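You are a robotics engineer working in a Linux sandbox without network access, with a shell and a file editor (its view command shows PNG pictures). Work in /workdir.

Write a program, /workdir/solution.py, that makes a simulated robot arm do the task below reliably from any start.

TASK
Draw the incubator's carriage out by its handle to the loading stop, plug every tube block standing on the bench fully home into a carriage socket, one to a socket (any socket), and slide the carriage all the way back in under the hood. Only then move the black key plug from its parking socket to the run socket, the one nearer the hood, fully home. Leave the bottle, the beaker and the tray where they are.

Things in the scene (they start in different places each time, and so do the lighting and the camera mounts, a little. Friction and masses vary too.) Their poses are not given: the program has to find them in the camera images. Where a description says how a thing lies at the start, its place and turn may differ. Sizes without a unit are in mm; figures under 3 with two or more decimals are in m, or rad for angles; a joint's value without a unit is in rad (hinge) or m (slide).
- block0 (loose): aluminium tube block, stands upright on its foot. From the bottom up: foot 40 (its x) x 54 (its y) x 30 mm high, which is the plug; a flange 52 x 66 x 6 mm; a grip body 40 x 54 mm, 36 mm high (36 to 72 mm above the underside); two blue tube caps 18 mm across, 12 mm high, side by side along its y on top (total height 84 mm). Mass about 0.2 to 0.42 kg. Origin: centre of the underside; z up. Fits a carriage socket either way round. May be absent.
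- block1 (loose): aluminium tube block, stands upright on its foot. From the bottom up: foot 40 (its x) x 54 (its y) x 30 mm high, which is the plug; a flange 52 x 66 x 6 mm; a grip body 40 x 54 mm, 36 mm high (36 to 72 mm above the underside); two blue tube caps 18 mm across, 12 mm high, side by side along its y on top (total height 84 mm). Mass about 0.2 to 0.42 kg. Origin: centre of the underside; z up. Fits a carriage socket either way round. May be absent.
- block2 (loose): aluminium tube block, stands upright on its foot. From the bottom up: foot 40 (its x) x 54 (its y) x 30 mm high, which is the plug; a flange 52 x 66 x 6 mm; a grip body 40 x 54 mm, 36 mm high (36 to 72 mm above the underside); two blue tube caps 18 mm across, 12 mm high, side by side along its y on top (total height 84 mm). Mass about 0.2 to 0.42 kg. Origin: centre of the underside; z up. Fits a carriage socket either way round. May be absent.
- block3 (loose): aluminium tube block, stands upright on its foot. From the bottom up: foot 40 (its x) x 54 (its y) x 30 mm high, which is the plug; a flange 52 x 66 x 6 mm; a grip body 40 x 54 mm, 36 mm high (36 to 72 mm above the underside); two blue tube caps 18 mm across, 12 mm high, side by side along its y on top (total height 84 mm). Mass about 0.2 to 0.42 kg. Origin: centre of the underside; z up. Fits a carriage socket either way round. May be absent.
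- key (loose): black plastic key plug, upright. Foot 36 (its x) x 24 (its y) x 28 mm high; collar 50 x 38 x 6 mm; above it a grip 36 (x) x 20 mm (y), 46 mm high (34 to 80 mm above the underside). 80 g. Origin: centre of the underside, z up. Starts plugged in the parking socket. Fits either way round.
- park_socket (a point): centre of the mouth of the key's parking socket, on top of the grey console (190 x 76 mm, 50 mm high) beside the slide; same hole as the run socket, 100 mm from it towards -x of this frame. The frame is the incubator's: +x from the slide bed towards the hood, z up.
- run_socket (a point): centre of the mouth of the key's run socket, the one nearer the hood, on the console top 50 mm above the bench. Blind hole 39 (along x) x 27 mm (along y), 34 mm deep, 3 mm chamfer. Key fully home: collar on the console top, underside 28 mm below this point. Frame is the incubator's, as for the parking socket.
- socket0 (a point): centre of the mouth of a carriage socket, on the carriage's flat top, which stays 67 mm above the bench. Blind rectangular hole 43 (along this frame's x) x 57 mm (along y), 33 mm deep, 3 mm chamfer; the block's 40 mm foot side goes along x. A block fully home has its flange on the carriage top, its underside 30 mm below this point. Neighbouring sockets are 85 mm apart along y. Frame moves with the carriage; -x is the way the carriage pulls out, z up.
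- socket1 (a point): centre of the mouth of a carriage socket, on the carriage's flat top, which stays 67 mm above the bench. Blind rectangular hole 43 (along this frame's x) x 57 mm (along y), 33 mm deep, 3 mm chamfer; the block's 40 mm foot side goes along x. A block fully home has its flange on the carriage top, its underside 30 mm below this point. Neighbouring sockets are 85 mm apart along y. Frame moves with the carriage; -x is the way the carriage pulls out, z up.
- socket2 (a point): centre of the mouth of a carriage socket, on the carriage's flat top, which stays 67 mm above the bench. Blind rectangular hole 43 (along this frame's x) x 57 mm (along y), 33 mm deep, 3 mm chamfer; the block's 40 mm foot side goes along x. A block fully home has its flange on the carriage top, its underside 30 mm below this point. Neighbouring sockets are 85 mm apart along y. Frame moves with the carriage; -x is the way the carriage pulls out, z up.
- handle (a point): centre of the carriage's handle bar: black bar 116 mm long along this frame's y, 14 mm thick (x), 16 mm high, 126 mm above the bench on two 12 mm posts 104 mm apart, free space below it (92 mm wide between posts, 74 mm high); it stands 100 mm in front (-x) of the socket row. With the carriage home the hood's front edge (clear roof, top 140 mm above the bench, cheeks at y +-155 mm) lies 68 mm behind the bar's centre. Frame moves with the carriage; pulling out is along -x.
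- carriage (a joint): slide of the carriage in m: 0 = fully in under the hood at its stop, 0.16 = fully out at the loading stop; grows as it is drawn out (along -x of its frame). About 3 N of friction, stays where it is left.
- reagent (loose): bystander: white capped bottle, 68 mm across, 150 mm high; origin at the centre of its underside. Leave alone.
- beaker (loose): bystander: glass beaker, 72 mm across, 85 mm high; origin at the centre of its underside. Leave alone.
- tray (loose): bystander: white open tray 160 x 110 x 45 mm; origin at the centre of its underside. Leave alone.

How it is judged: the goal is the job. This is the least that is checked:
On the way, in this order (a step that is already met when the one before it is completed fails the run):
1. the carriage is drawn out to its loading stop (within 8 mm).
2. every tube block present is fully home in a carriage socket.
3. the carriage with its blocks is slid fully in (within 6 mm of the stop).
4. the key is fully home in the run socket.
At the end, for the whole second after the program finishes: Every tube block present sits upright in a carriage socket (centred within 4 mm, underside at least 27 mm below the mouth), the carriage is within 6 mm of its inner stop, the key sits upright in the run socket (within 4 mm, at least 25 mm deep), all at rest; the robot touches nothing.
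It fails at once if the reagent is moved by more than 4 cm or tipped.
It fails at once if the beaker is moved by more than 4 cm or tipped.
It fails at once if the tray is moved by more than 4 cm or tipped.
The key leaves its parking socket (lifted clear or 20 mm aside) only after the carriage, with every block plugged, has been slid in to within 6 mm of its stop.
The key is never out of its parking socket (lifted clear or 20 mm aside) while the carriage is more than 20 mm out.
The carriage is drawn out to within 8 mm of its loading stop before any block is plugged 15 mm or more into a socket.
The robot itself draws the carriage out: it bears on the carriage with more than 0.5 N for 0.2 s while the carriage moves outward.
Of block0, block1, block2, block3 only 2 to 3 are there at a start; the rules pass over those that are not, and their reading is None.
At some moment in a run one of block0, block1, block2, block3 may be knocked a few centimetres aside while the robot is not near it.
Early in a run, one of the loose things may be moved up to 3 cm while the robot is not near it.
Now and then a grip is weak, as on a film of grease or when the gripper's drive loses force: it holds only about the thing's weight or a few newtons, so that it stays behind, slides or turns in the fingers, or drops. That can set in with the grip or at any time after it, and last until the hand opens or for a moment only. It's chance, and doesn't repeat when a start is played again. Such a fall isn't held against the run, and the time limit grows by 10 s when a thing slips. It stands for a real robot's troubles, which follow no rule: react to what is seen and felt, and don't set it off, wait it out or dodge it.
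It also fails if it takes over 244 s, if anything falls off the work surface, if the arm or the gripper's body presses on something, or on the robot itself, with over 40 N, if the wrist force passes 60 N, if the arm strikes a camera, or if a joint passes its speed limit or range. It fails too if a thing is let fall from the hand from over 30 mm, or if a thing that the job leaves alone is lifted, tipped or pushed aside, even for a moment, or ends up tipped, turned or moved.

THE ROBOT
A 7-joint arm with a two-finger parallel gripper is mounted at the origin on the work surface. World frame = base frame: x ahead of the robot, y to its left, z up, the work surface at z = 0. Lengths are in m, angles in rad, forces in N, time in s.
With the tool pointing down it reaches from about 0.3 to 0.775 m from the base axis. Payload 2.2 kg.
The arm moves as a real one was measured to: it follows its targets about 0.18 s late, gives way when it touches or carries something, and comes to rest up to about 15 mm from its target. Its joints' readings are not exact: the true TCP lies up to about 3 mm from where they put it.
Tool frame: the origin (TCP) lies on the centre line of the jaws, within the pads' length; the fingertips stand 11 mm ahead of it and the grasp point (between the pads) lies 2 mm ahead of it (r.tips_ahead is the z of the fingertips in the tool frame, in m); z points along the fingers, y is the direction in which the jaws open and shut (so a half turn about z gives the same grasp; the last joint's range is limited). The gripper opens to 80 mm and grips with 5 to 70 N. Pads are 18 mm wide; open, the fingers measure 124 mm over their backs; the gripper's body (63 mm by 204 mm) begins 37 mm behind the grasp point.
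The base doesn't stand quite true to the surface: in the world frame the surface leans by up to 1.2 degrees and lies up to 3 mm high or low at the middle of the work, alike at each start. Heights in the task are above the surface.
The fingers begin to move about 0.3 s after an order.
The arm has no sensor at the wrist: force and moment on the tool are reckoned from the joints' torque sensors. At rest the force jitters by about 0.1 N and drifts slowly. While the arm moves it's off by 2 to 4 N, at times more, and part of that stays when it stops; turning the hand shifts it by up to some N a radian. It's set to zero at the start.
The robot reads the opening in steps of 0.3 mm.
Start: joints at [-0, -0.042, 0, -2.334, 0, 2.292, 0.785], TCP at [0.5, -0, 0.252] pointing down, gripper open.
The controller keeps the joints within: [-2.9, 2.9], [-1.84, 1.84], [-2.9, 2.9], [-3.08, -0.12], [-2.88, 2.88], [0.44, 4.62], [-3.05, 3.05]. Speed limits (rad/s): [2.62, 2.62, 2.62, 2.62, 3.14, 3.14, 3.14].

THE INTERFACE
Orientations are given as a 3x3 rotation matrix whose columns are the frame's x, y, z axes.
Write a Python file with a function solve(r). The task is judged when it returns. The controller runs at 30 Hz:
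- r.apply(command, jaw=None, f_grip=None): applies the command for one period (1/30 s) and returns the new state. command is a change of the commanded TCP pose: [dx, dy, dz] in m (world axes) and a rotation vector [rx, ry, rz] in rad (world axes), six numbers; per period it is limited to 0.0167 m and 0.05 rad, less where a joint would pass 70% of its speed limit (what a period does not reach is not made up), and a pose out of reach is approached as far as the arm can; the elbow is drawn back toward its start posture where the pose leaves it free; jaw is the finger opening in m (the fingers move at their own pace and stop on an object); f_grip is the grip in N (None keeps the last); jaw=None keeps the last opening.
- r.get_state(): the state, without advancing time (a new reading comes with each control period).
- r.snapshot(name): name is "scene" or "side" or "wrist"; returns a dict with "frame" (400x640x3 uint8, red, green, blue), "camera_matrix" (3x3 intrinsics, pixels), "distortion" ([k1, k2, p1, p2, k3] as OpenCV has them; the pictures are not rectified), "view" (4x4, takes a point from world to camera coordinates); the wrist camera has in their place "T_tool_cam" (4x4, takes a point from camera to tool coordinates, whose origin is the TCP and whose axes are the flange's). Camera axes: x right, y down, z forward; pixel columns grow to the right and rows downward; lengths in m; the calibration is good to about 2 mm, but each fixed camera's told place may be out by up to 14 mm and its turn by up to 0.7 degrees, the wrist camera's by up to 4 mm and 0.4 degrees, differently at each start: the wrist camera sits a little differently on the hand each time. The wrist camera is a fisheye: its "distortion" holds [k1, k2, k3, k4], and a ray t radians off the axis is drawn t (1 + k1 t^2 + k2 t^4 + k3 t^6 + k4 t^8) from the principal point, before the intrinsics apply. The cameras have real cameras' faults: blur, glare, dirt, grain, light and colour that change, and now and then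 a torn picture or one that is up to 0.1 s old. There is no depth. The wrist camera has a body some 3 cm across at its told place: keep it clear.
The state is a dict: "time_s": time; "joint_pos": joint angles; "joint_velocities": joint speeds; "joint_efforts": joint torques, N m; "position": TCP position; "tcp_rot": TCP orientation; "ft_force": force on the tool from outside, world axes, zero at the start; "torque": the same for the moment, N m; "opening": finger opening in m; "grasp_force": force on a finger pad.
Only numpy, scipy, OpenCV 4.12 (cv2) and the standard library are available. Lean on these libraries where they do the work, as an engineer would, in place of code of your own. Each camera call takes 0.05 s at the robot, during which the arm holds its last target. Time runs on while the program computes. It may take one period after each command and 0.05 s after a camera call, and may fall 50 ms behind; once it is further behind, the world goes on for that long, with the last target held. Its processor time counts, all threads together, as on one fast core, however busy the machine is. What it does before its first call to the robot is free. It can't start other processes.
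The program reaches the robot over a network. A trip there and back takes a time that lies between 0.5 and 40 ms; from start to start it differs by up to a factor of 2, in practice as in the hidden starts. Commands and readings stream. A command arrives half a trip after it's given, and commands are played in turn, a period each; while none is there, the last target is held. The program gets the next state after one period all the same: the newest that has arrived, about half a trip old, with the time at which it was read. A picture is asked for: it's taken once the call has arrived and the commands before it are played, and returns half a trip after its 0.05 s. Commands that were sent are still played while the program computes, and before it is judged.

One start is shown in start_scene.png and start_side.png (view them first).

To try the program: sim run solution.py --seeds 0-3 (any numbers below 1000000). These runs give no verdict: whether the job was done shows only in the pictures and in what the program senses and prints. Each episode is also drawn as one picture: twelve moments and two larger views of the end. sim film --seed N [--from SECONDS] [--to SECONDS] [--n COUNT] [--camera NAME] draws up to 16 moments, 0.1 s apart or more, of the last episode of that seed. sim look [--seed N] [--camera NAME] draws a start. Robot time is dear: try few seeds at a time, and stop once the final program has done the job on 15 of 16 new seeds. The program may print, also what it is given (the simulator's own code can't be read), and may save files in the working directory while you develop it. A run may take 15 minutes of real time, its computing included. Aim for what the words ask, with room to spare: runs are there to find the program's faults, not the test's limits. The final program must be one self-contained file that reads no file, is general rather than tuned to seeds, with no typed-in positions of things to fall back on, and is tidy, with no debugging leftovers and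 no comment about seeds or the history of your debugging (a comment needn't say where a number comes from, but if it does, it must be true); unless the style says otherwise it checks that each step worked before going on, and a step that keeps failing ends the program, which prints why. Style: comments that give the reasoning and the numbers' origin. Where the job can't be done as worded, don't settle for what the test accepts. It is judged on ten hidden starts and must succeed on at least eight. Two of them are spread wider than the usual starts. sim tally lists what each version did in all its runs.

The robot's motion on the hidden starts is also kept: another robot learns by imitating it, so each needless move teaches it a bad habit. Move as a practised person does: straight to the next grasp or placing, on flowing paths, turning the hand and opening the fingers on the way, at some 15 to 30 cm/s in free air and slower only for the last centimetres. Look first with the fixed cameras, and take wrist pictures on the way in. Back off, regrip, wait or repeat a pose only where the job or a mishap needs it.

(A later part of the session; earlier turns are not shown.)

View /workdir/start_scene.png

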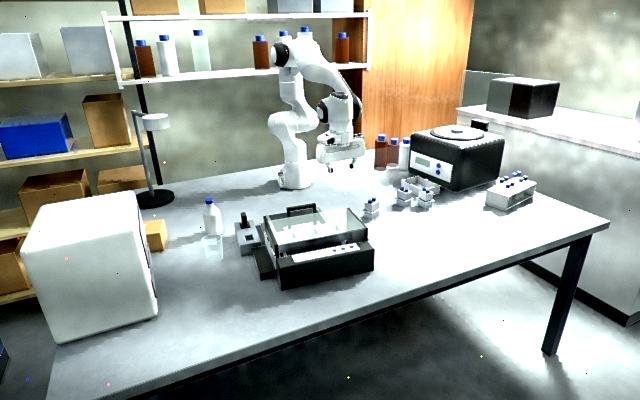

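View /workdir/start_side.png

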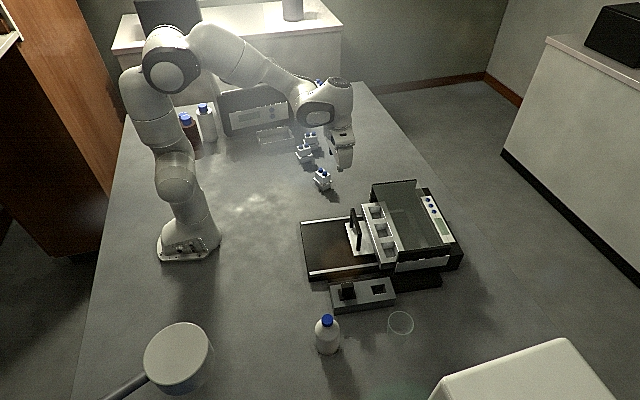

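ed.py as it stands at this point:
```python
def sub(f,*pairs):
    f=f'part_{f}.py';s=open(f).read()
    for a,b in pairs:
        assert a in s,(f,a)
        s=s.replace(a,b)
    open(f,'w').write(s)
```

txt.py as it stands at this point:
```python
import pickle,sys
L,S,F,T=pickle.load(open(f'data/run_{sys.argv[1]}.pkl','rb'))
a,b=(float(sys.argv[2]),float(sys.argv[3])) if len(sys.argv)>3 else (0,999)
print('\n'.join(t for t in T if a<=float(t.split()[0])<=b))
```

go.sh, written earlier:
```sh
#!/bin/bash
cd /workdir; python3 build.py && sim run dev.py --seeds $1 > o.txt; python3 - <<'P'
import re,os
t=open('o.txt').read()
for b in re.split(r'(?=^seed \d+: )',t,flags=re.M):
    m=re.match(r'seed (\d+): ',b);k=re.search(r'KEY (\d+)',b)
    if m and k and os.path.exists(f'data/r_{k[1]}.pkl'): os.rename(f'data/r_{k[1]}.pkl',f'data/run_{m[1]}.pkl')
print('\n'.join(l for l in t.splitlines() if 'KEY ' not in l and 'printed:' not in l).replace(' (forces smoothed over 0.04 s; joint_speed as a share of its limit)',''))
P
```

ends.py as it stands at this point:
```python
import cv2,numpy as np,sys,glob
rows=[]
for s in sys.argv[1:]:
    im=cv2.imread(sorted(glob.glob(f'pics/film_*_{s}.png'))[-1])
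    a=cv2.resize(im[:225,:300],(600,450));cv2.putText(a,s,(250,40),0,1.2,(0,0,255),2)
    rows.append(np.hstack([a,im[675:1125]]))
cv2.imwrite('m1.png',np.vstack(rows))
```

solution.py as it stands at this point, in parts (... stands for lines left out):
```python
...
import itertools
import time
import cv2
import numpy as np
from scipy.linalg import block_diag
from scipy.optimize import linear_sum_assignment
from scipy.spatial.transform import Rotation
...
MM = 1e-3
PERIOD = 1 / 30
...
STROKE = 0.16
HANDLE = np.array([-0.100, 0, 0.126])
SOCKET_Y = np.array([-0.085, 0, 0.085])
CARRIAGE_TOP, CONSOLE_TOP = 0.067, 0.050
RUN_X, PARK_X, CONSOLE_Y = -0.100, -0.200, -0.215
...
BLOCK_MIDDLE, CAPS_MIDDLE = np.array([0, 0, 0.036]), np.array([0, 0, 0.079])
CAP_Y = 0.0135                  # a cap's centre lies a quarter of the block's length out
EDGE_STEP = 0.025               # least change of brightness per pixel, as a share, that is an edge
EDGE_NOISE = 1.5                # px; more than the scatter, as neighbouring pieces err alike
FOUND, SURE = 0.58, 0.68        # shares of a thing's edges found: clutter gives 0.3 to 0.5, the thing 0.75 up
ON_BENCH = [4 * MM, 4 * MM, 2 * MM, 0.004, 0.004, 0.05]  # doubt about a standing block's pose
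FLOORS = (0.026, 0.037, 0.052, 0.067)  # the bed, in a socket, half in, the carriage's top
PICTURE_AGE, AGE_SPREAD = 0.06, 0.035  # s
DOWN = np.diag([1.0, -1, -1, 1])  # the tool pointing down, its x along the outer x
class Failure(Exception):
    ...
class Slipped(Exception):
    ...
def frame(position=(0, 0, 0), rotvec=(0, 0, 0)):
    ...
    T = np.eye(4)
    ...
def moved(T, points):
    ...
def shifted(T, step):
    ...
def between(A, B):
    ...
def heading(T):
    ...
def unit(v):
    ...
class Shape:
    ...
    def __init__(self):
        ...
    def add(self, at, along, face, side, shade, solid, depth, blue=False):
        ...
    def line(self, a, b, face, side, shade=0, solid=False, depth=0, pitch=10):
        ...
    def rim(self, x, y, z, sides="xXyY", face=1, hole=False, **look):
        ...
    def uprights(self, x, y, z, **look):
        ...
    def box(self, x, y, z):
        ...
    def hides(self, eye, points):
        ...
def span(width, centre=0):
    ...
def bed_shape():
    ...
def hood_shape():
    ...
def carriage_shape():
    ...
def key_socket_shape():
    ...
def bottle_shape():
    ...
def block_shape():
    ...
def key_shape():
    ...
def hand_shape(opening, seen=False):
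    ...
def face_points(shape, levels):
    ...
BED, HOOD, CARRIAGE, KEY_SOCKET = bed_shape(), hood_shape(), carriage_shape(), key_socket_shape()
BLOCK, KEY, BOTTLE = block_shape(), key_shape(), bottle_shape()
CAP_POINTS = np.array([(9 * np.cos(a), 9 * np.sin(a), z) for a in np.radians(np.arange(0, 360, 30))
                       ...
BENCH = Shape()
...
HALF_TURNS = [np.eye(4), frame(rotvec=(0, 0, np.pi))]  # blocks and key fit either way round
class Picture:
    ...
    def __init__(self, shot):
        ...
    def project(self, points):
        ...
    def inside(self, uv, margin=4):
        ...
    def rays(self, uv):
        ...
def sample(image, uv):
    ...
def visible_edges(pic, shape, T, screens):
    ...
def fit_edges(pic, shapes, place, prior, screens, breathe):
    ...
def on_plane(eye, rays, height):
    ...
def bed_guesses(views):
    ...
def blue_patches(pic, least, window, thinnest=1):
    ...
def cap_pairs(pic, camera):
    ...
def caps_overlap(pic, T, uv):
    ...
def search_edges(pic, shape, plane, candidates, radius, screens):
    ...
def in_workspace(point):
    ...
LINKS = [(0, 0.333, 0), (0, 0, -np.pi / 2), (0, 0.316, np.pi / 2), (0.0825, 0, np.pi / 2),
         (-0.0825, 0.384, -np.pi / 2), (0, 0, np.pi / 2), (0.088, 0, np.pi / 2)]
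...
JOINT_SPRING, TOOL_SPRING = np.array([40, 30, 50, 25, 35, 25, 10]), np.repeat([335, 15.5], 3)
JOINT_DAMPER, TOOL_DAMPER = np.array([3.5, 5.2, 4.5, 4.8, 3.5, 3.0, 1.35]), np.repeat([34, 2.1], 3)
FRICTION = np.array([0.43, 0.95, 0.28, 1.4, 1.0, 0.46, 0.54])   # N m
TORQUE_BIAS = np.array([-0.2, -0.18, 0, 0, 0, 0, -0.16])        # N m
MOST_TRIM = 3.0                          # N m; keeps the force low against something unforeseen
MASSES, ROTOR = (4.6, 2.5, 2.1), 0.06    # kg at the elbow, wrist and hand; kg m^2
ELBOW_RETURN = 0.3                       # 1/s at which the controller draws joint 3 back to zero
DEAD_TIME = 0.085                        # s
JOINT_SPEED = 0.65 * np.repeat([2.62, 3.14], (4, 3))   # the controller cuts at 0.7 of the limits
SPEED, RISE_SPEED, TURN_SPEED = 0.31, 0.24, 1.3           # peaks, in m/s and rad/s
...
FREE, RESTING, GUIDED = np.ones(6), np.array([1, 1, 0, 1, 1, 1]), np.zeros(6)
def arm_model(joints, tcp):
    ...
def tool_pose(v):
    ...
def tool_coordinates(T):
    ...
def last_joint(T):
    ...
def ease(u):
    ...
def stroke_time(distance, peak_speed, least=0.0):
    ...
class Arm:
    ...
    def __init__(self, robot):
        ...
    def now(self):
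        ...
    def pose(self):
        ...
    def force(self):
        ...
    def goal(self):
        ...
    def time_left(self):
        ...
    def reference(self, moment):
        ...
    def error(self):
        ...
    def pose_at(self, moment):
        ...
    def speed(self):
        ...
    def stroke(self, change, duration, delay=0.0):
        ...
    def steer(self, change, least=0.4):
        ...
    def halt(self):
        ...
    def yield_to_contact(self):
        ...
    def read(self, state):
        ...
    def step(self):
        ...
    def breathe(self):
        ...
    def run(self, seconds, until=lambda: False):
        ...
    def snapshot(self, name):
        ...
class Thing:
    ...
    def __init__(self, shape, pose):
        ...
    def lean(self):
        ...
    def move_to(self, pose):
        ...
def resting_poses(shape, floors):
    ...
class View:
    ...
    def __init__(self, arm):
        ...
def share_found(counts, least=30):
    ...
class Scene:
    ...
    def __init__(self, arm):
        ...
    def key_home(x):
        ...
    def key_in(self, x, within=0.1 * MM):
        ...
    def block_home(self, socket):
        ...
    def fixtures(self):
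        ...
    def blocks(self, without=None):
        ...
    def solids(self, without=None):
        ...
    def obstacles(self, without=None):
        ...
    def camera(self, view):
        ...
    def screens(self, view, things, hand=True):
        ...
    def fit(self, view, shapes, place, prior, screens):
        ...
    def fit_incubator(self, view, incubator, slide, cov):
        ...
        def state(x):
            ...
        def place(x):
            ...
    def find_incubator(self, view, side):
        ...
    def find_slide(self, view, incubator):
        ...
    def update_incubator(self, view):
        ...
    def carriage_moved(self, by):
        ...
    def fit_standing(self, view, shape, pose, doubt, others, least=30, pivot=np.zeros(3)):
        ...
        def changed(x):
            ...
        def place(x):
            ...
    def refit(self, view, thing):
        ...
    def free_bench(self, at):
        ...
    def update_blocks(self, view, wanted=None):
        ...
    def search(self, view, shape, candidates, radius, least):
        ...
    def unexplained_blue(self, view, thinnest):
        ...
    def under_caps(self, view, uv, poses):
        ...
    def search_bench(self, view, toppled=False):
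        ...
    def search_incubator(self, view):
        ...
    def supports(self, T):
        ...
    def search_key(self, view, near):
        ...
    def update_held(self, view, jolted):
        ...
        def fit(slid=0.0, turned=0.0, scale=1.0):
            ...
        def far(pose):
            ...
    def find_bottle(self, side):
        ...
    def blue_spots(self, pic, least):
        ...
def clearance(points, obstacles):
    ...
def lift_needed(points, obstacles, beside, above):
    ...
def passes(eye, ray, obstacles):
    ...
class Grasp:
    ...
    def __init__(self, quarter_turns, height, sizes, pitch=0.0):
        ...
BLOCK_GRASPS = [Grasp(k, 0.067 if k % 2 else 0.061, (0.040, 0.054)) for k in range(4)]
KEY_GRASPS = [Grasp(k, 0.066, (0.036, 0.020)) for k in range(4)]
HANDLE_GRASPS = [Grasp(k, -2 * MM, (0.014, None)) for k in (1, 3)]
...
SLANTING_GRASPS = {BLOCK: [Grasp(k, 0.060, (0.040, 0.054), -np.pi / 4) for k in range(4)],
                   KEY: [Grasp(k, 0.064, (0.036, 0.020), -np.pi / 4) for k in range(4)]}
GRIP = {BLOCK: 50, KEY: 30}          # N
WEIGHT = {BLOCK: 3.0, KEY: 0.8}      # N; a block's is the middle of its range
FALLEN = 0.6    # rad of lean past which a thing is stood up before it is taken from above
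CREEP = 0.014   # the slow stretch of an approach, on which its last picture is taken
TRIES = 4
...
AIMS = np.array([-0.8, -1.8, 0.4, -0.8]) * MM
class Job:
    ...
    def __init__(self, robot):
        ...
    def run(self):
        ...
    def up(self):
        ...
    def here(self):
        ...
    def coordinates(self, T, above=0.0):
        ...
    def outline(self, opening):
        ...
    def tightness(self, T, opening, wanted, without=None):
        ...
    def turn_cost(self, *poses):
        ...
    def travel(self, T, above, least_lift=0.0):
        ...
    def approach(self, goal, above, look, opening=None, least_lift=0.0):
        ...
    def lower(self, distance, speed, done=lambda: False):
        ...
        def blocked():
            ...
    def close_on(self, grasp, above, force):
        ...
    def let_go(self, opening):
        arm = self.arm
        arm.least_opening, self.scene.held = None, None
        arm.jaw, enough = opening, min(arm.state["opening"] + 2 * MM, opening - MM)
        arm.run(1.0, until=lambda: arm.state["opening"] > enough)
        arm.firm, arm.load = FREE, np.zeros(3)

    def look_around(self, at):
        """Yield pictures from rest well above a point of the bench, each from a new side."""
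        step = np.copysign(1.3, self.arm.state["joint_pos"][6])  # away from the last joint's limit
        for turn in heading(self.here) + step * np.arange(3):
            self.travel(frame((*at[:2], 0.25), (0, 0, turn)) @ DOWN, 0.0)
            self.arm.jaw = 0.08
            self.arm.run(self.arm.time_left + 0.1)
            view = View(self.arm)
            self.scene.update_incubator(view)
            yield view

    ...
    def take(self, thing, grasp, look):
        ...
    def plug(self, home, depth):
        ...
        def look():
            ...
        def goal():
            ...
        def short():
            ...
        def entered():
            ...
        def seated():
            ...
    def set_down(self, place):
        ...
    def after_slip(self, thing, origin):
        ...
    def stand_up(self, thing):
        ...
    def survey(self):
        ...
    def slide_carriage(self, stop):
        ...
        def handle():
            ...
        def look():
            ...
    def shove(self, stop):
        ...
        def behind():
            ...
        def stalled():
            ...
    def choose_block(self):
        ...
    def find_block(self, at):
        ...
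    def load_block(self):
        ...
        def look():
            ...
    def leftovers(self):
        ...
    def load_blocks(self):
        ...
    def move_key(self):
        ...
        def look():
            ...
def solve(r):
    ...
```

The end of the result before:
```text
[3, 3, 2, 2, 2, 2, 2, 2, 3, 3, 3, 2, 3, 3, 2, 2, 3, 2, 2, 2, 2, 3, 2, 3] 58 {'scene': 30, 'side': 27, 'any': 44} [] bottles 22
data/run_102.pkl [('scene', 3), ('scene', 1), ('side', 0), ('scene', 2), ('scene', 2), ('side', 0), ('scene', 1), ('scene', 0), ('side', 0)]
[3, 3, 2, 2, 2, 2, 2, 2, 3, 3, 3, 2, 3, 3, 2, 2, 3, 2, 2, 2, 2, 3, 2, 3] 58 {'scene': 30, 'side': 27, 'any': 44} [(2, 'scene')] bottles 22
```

```bash
cd /workdir; export OPENBLAS_NUM_THREADS=1; python3 - <<'P'
from ed import sub
sub('job',('''        step = np.copysign(1.3,''','''        world = moved(self.scene.incubator, at) * (1, 1, 0)
        world = unit(world) * np.clip(np.linalg.norm(world), 0.35, 0.70)  # well within the reach
        at = moved(np.linalg.inv(self.scene.incubator), world)
        step = np.copysign(1.3,'''))
P
python3 build.py; md5sum solution.py; grep -n "def look_around" -A16 solution.py; sim run solution.py --seeds 104-107 | sed 's/ (forces smoothed.*limit)//'; sed -i 's/a=cv2.resize(im\[:225,:300\],(600,450))/a=cv2.resize(im[450:675,900:1200],(600,450))/' ends.py; python3 ends.py 104 105 106 107
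```

View /workdir/m1.png

```text
004d96530986e0eaefc6606aff72260d  solution.py
1430:    def look_around(self, at):
1431-        """Yield pictures from rest well above a point of the bench, each from a new side."""
1432-        world = moved(self.scene.incubator, at) * (1, 1, 0)
1433-        world = unit(world) * np.clip(np.linalg.norm(world), 0.35, 0.70)  # well within the reach
1434-        at = moved(np.linalg.inv(self.scene.incubator), world)
1435-        step = np.copysign(1.3, self.arm.state["joint_pos"][6])  # away from the last joint's limit
1436-        for turn in heading(self.here) + step * np.arange(3):
1437-            self.travel(frame((*at[:2], 0.25), (0, 0, turn)) @ DOWN, 0.0)
1438-            self.arm.jaw = 0.08
1439-            self.arm.run(self.arm.time_left + 0.1)
1440-            view = View(self.arm)
1441-            self.scene.update_incubator(view)
1442-            yield view
1443-
1444-    # ---- taking and putting
1445-
1446-    def take(self, thing, grasp, look):
seed 104: ran (49.94 s, 0.72 s of it while the program computed)
  peaks: {'wrist_N': 12.01, 'joint_speed': 0.56}
  printed:
    the carriage is out
    a block is plugged into socket 0
    a block is plugged into socket 1
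    caught on the socket's rim
    a block is plugged into socket 2
    the carriage is in
    done: blocks plugged, carriage in, key in the run socket
seed 105: ran (47.71 s, 0.84 s of it while the program computed)
  peaks: {'wrist_N': 11.73, 'joint_speed': 0.41}
  printed:
    the carriage is out
    a block is plugged into socket 0
    a block is plugged into socket 1
    a block is 47 mm from where it was last seen
    a block is plugged into socket 2
    the carriage is in
    done: blocks plugged, carriage in, key in the run socket
seed 106: ran (49.25 s, 0.73 s of it while the program computed)
  peaks: {'wrist_N': 11.1, 'joint_speed': 0.45}
  printed:
    the carriage is out
    a block is plugged into socket 0
    a block is plugged into socket 1
    a block is plugged into socket 2
    the carriage is in
    done: blocks plugged, carriage in, key in the run socket
seed 107: ran (49.03 s, 0.47 s of it while the program computed)
  peaks: {'wrist_N': 10.41, 'joint_speed': 0.37}
  printed:
    the carriage is out
    a block is plugged into socket 0
    a block is plugged into socket 1
    a block is plugged into socket 2
    the carriage is in
    done: blocks plugged, carriage in, key in the run socket
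seed 104 drawn, picture: /workdir/pics/film_66_104.png
seed 105 drawn, picture: /workdir/pics/film_66_105.png
seed 106 drawn, picture: /workdir/pics/film_66_106.png
seed 107 drawn, picture: /workdir/pics/film_66_107.png
4 run
```

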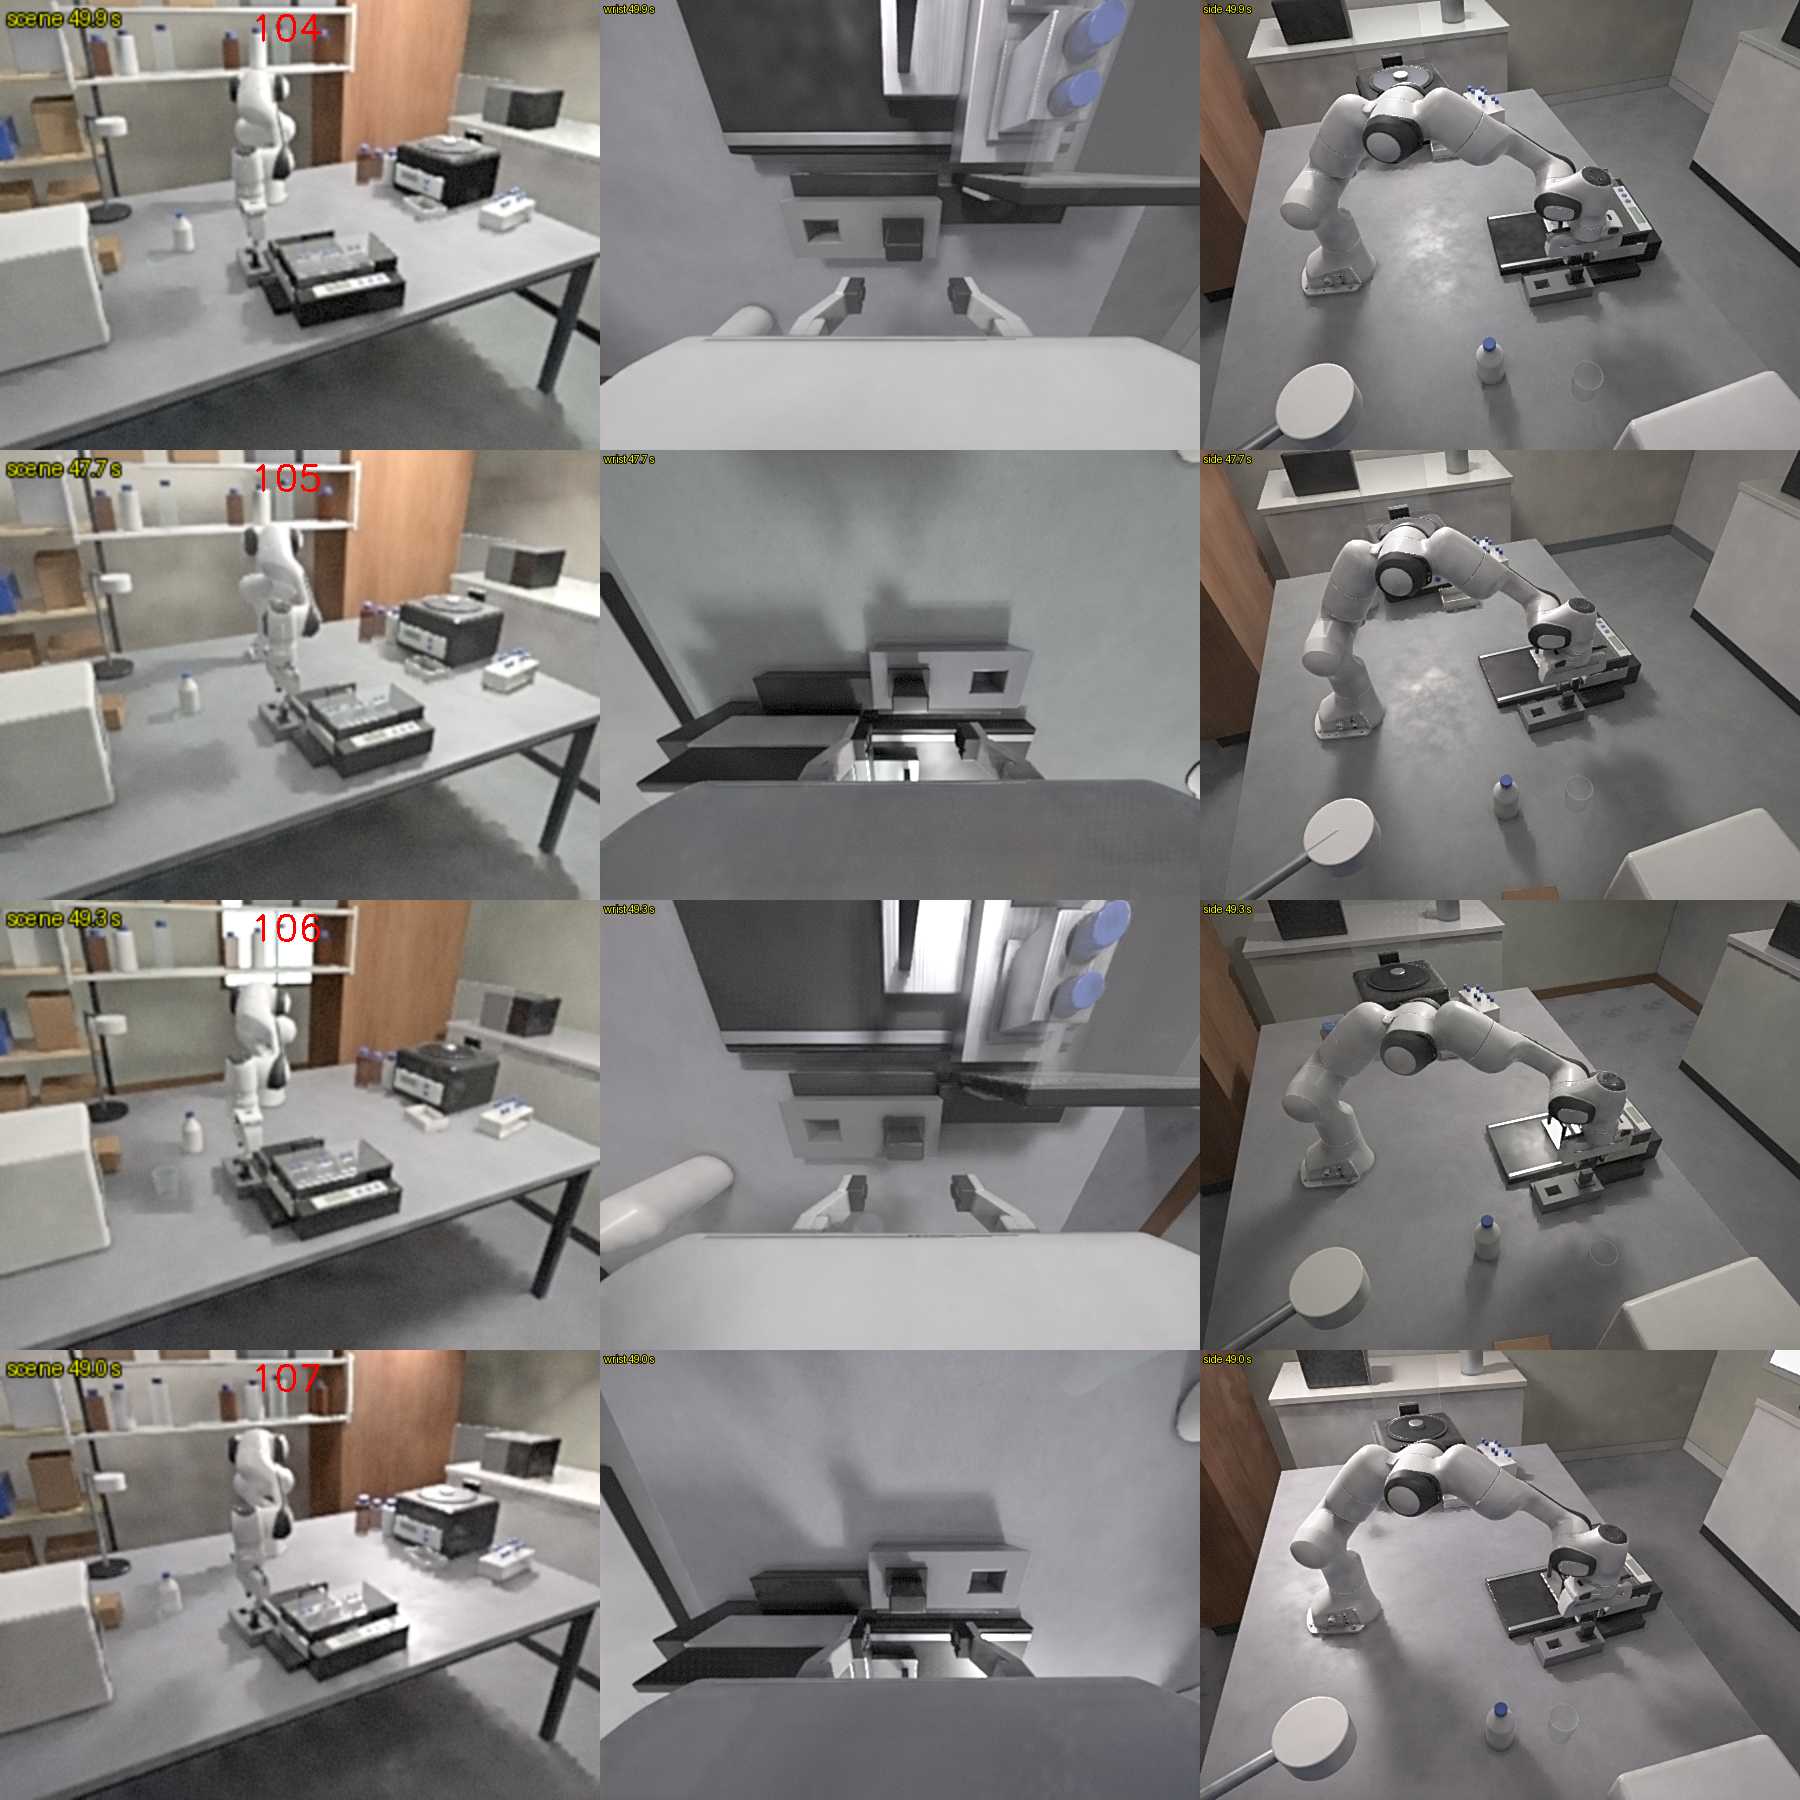

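```bash
cd /workdir; sim run solution.py --seeds 108-111 | sed 's/ (forces smoothed.*limit)//' | grep -v -e drawn -e printed; python3 ends.py 108 109 110 111
```

View /workdir/m1.png

```text
seed 108: ran (47.41 s, 0.51 s of it while the program computed)
  peaks: {'wrist_N': 10.91, 'joint_speed': 0.57}
    the carriage is out
    a block is plugged into socket 0
    a block is plugged into socket 1
    a block is plugged into socket 2
    the carriage is in
    done: blocks plugged, carriage in, key in the run socket
seed 109: ran (54.08 s, 0.47 s of it while the program computed)
  peaks: {'wrist_N': 10.23, 'joint_speed': 0.52}
    the carriage is out
    a block is 33 mm from where it was last seen
    a block is plugged into socket 0
    caught on the socket's rim
    caught on the socket's rim
    a block is plugged into socket 1
    a block is plugged into socket 2
    the carriage is in
    done: blocks plugged, carriage in, key in the run socket
seed 110: ran (85.01 s, 8.25 s of it while the program computed)
  peaks: {'wrist_N': 11.12, 'joint_speed': 0.4}
    the carriage is out
    caught on the socket's rim
    a block is plugged into socket 0
    a block is plugged into socket 1
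    a block is plugged into socket 2
    the carriage is in
    caught on the socket's rim
    caught on the socket's rim
    caught on the socket's rim
    caught on the socket's rim
    stopped: the key is lost
seed 111: ran (41.53 s, 0.48 s of it while the program computed)
  peaks: {'wrist_N': 11.49, 'joint_speed': 0.46}
    the carriage is out
    a block is plugged into socket 0
    a block is plugged into socket 2
    the carriage is in
    done: blocks plugged, carriage in, key in the run socket
4 run
```

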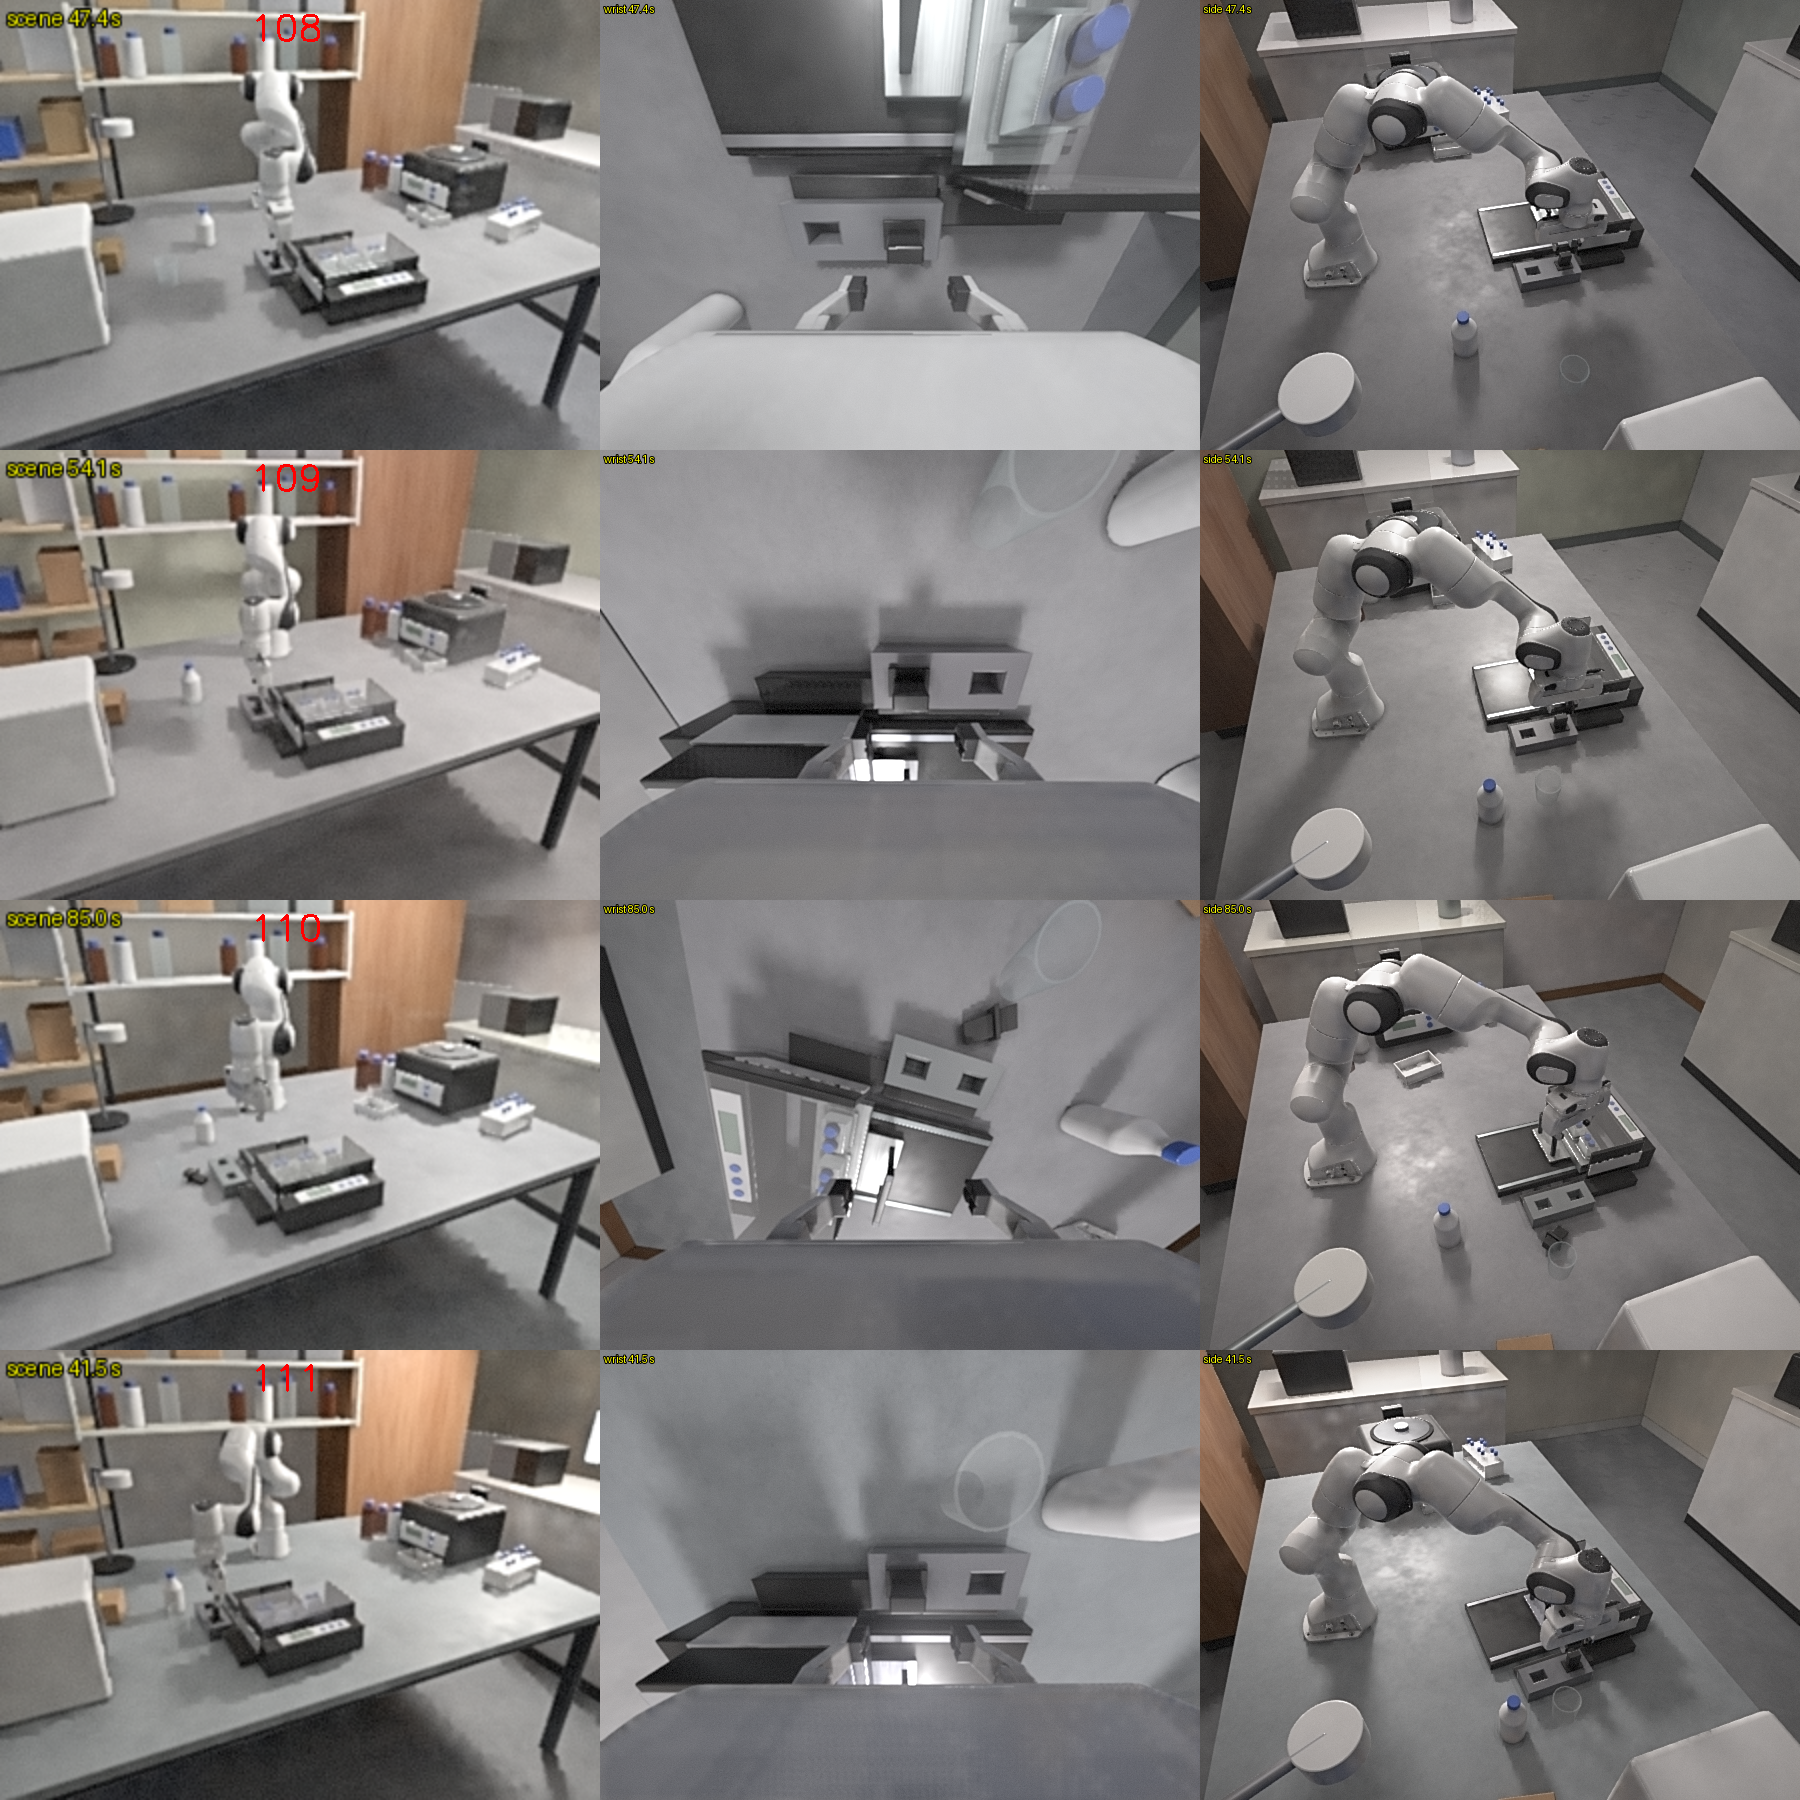

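```bash
cd /workdir; sim film --seed 110 --from 46 --to 68 --n 16 --camera wrist; cp pics/part_*_110.png m2.png; ./go.sh 109-110;  python3 txt.py 110 46 75 | cut -c1-150 | head -70; python3 txt.py 110 10 20 | grep -v travel| cut -c1-150; python3 txt.py 109 18 34 | grep -E "held|rim|lowered|seen"| cut -c1-150
```

View /workdir/m2.png

```text
picture: /workdir/pics/part_1_110.png
seed 109: ran (48.35 s, 0.38 s of it while the program computed)
  peaks: {'wrist_N': 11.07, 'joint_speed': 0.59}
    6.0 the carriage is out
    7.9 a block is 30 mm from where it was last seen
    14.8 a block is plugged into socket 0
    24.8 a block is plugged into socket 1
    33.5 a block is plugged into socket 2
    39.5 the carriage is in
    46.9 done: blocks plugged, carriage in, key in the run socket
seed 110: ran (54.27 s, 0.43 s of it while the program computed)
  peaks: {'wrist_N': 10.85, 'joint_speed': 0.41}
    6.2 the carriage is out
    15.0 caught on the socket's rim
    18.0 a block is plugged into socket 0
    28.4 a block is plugged into socket 1
    39.5 a block is plugged into socket 2
    45.5 the carriage is in
    52.8 done: blocks plugged, carriage in, key in the run socket
seed 109 drawn, picture: /workdir/pics/film_72_109.png
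seed 110 drawn, picture: /workdir/pics/film_72_110.png
2 run
 46.93   inc[25] [27 10 71 16 58 49 17  5] dx [-0.1  0.2 -0.8  2.5  0.7  0.2  0.2] mount [ 0.3 -1.5 -1.5 -1.8 -1.3  6.3] age 13 v 236 q -1.2
 47.53   inc[26] [33 29 75 61 56 51 24 15] dx [-0.9 -0.7 -0.9  1.   0.6 -2.1 -0. ] mount [ 0.3 -1.5 -1.5 -1.6 -1.6  6.6] age -9 v 25 q -1.4
 47.53 hover seen True change [-1.2 -0.4 -1.   1.   0.6 -2.1]
 48.70 closed 35.8 force 30.0 err [ 0.3 -0.3  0.1  1.5 -0.1 -0.8]
 48.70 travel top 51 rise 51 across [99. -0.  0.  0.  0.  0.] up 0.75 wait 0.40 span 0.80 sink 0.60 down 0.75
 50.13   held[27] [36 27] 0.75 dx [ 0.6 -0.   0.4 -0.   0.7  0. ] at [ 0.9 -0.  68.5] grip 30.0
 50.27   inc[27] [20 15 73 61 24 21 13 10] dx [ 0.4 -0.9 -0.1  0.8  0.5 -1.6  0.4] mount [ 0.4 -1.5 -1.5 -1.6 -1.9  7.3] age -7 v 19 q -1.0
 50.27 hover seen True change [ 0.2 -1.5  0.2  0.1  0.5 -1.6]
 51.53 lowered short 0.3 off [ 0.1 -0.2  0.3 -3.9 -0.7  0.5] force [ 0.5  6.4 -0. ] err [ 0.8  0.1  4.3 -3.9 -0.7  0.5]
 51.53   held[28] [30 26] 0.87 dx [ 0.7  0.   0.5 -0.   0.8  0. ] at [ 1.   0.  68.6] grip 30.0
 51.53   inc[28] [16 12 69 57 24 19  0  0] dx [ 0.   0.6 -0.2  0.2  0.6 -0.1  0.2] mount [ 0.4 -1.4 -1.4 -1.1 -1.9  7.3] age -0 v 5 q -0.8
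 51.53 seen short 0.1 off [ 0.  -0.8  0.1 -3.9 -1.   0.6]
 52.81   inc[29] [18 17 79 69 24 20 57 49] dx [-0.  -0.9  0.1  0.3 -0.6 -0.7  0.2] mount [ 0.4 -1.3 -1.4 -0.6 -1.9  7.5] age 1 v 1 q -0.6
 52.81   stand[29] at [-100. -215.   22.] [57 49] 0.86 dx [ -0.4  -0.7   1.3 -21.9   1.3  -5.8  -0.4] v 1
 52.81 PRINT done: blocks plugged, carriage in, key in the run socket
 10.06 closed 53.8 force 50.0 err [ 0.7 -0.6  0.7  4.4  1.4 -1.4]
 12.09   held[7] [91 85] 0.93 dx [-0.5 -0.7 -1.4  0.1  8.6  1.9] at [-0.7 -0.7 62.3] grip 50.0
 12.12   inc[7] [99 70 72 34 51 38 24  9] dx [-0.8 -1.3  1.4  5.7 -2.5 -2.1  0.3] mount [-0.4 -1.  -1.3 -3.6 -1.5  5.2] age 4 v 224 q 158.4
 12.99   held[8] [92 85] 0.92 dx [-0.7 -0.7 -1.2 -0.9  8.7  1. ] at [-0.8 -0.7 62.6] grip 50.0
 13.12   inc[8] [116  78  69  63  51  51  24  12] dx [-1.1 -1.6  0.   0.2 -2.6  3.2  0.7] mount [-0.2 -1.  -1.3 -2.2 -2.3  5. ] age -2 v 24 q 158.9
 13.12 hover seen True change [-1.7 -2.1 -0.1  1.2 -2.5  2.3]
 15.03 rim short 28.2 off [-1.2  0.2 28.2  1.8 -0.2 -0.4] force [-1.4  1.5 -3.8]
 15.03 PRINT caught on the socket's rim
 15.99   held[9] [95 88] 0.93 dx [-0.  -0.7 -1.1 -0.3  9.2  0.8] at [-0.1 -0.7 62.6] grip 50.0
 16.10   inc[9] [116  90  69  63  51  51  19   8] dx [ 0.1 -0.  -0.  -1.   1.3 -0.5  0.2] mount [-0.2 -1.  -1.3 -1.8 -2.3  5. ] age 5 v 20 q 159.1
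 16.10 hover seen True change [-0.6  0.2  0.3 -1.6  1.8 -0.7]
 17.60 lowered short -0.1 off [-0.8 -0.3 -0.1 -0.9 -0.9  1. ] force [ 0.5  0.4 -1.3] err [ 0.9 -0.1  3.9 -0.9 -0.9  1. ]
 17.60   held[10] [76 73] 0.96 dx [ 0.  -0.6 -1.2 -1.   6.8 -0.1] at [-0.2 -0.6 62.5] grip 50.0
 17.60   inc[10] [99 76 61 50 31 31 24 17] dx [ 0.1  0.9  0.3  1.  -0.4 -0.5  0. ] mount [-0.1 -1.  -1.2 -1.8 -3.2  4.6] age -2 v 1 q 159.1
 17.60 seen short -0.2 off [-0.9 -1.3 -0.2 -2.6  1.9  2.5]
 18.03 PRINT a block is plugged into socket 0
 18.03 choose cost 4.35 blk [-306.  454.    1.] lean 0.00 of 2 grasp 2 socket 1
 18.40 hover seen True change [ -3.2 -12.4   2.1   0.7  -0.2   3.8]
 18.80 hover seen True change [-1.4 -0.9  0.2 -0.9  0.2  0.6]
 21.87   held[13] [108  87] 0.81 dx [  1.2   1.9   0.3  -2.2 -12.1   4.3] at [ 1.6  2.1 63.5] grip 50.0
 22.83   held[14] [108  85] 0.79 dx [  1.2   1.9   0.3  -1.9 -11.2   4.4] at [ 1.7  2.  63.5] grip 50.0
 22.97 hover seen True change [-0.7 -0.5  0.4 -0.3 -1.2  0.6]
 24.37 lowered short 0.1 off [ 0.9 -0.7  0.1  1.9 -2.1 -0.3] force [ 1.4 -1.2 -2.3] err [ 1.5 -0.8  4.1  1.8 -2.2 -0.3]
 24.37   held[15] [92 74] 0.80 dx [ 1.   1.9  0.7 -1.7 -3.8  5.4] at [ 2.   2.  63.8] grip 50.0
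 24.37 seen short -0.6 off [ 0.3 -1.4 -0.6  0.   6.7 -1.1]
 28.03 hover seen True change [-1.4 -0.5  0.6  0.7 -0.3 23.5]
 30.73   held[18] [96 89] 0.93 dx [ 0.4  1.9 -1.5 -2.9  1.6  4.9] at [ 0.1  2.1 61.3] grip 50.0
 31.57   held[19] [96 91] 0.95 dx [ 0.5  1.9 -1.6 -1.8  2.4  4.2] at [ 0.2  2.  61.2] grip 50.0
 31.60 hover seen True change [-0.5 -3.4  0.6 -6.   4.9 -1.4]
 33.07 lowered short -0.3 off [-0.1 -0.7 -0.3  7.  -2.1 -4.7] force [-0.2  1.  -0. ] err [ 0.5 -1.1  3.7  6.9 -2.5 -4.6]
 33.07   held[20] [72 68] 0.94 dx [ 0.5  1.  -1.5 -1.9  2.5  3.6] at [ 0.3  1.1 61.3] grip 50.0
 33.07 seen short -0.4 off [ 0.   0.2 -0.4  6.6 -2.3 -3.3]
```

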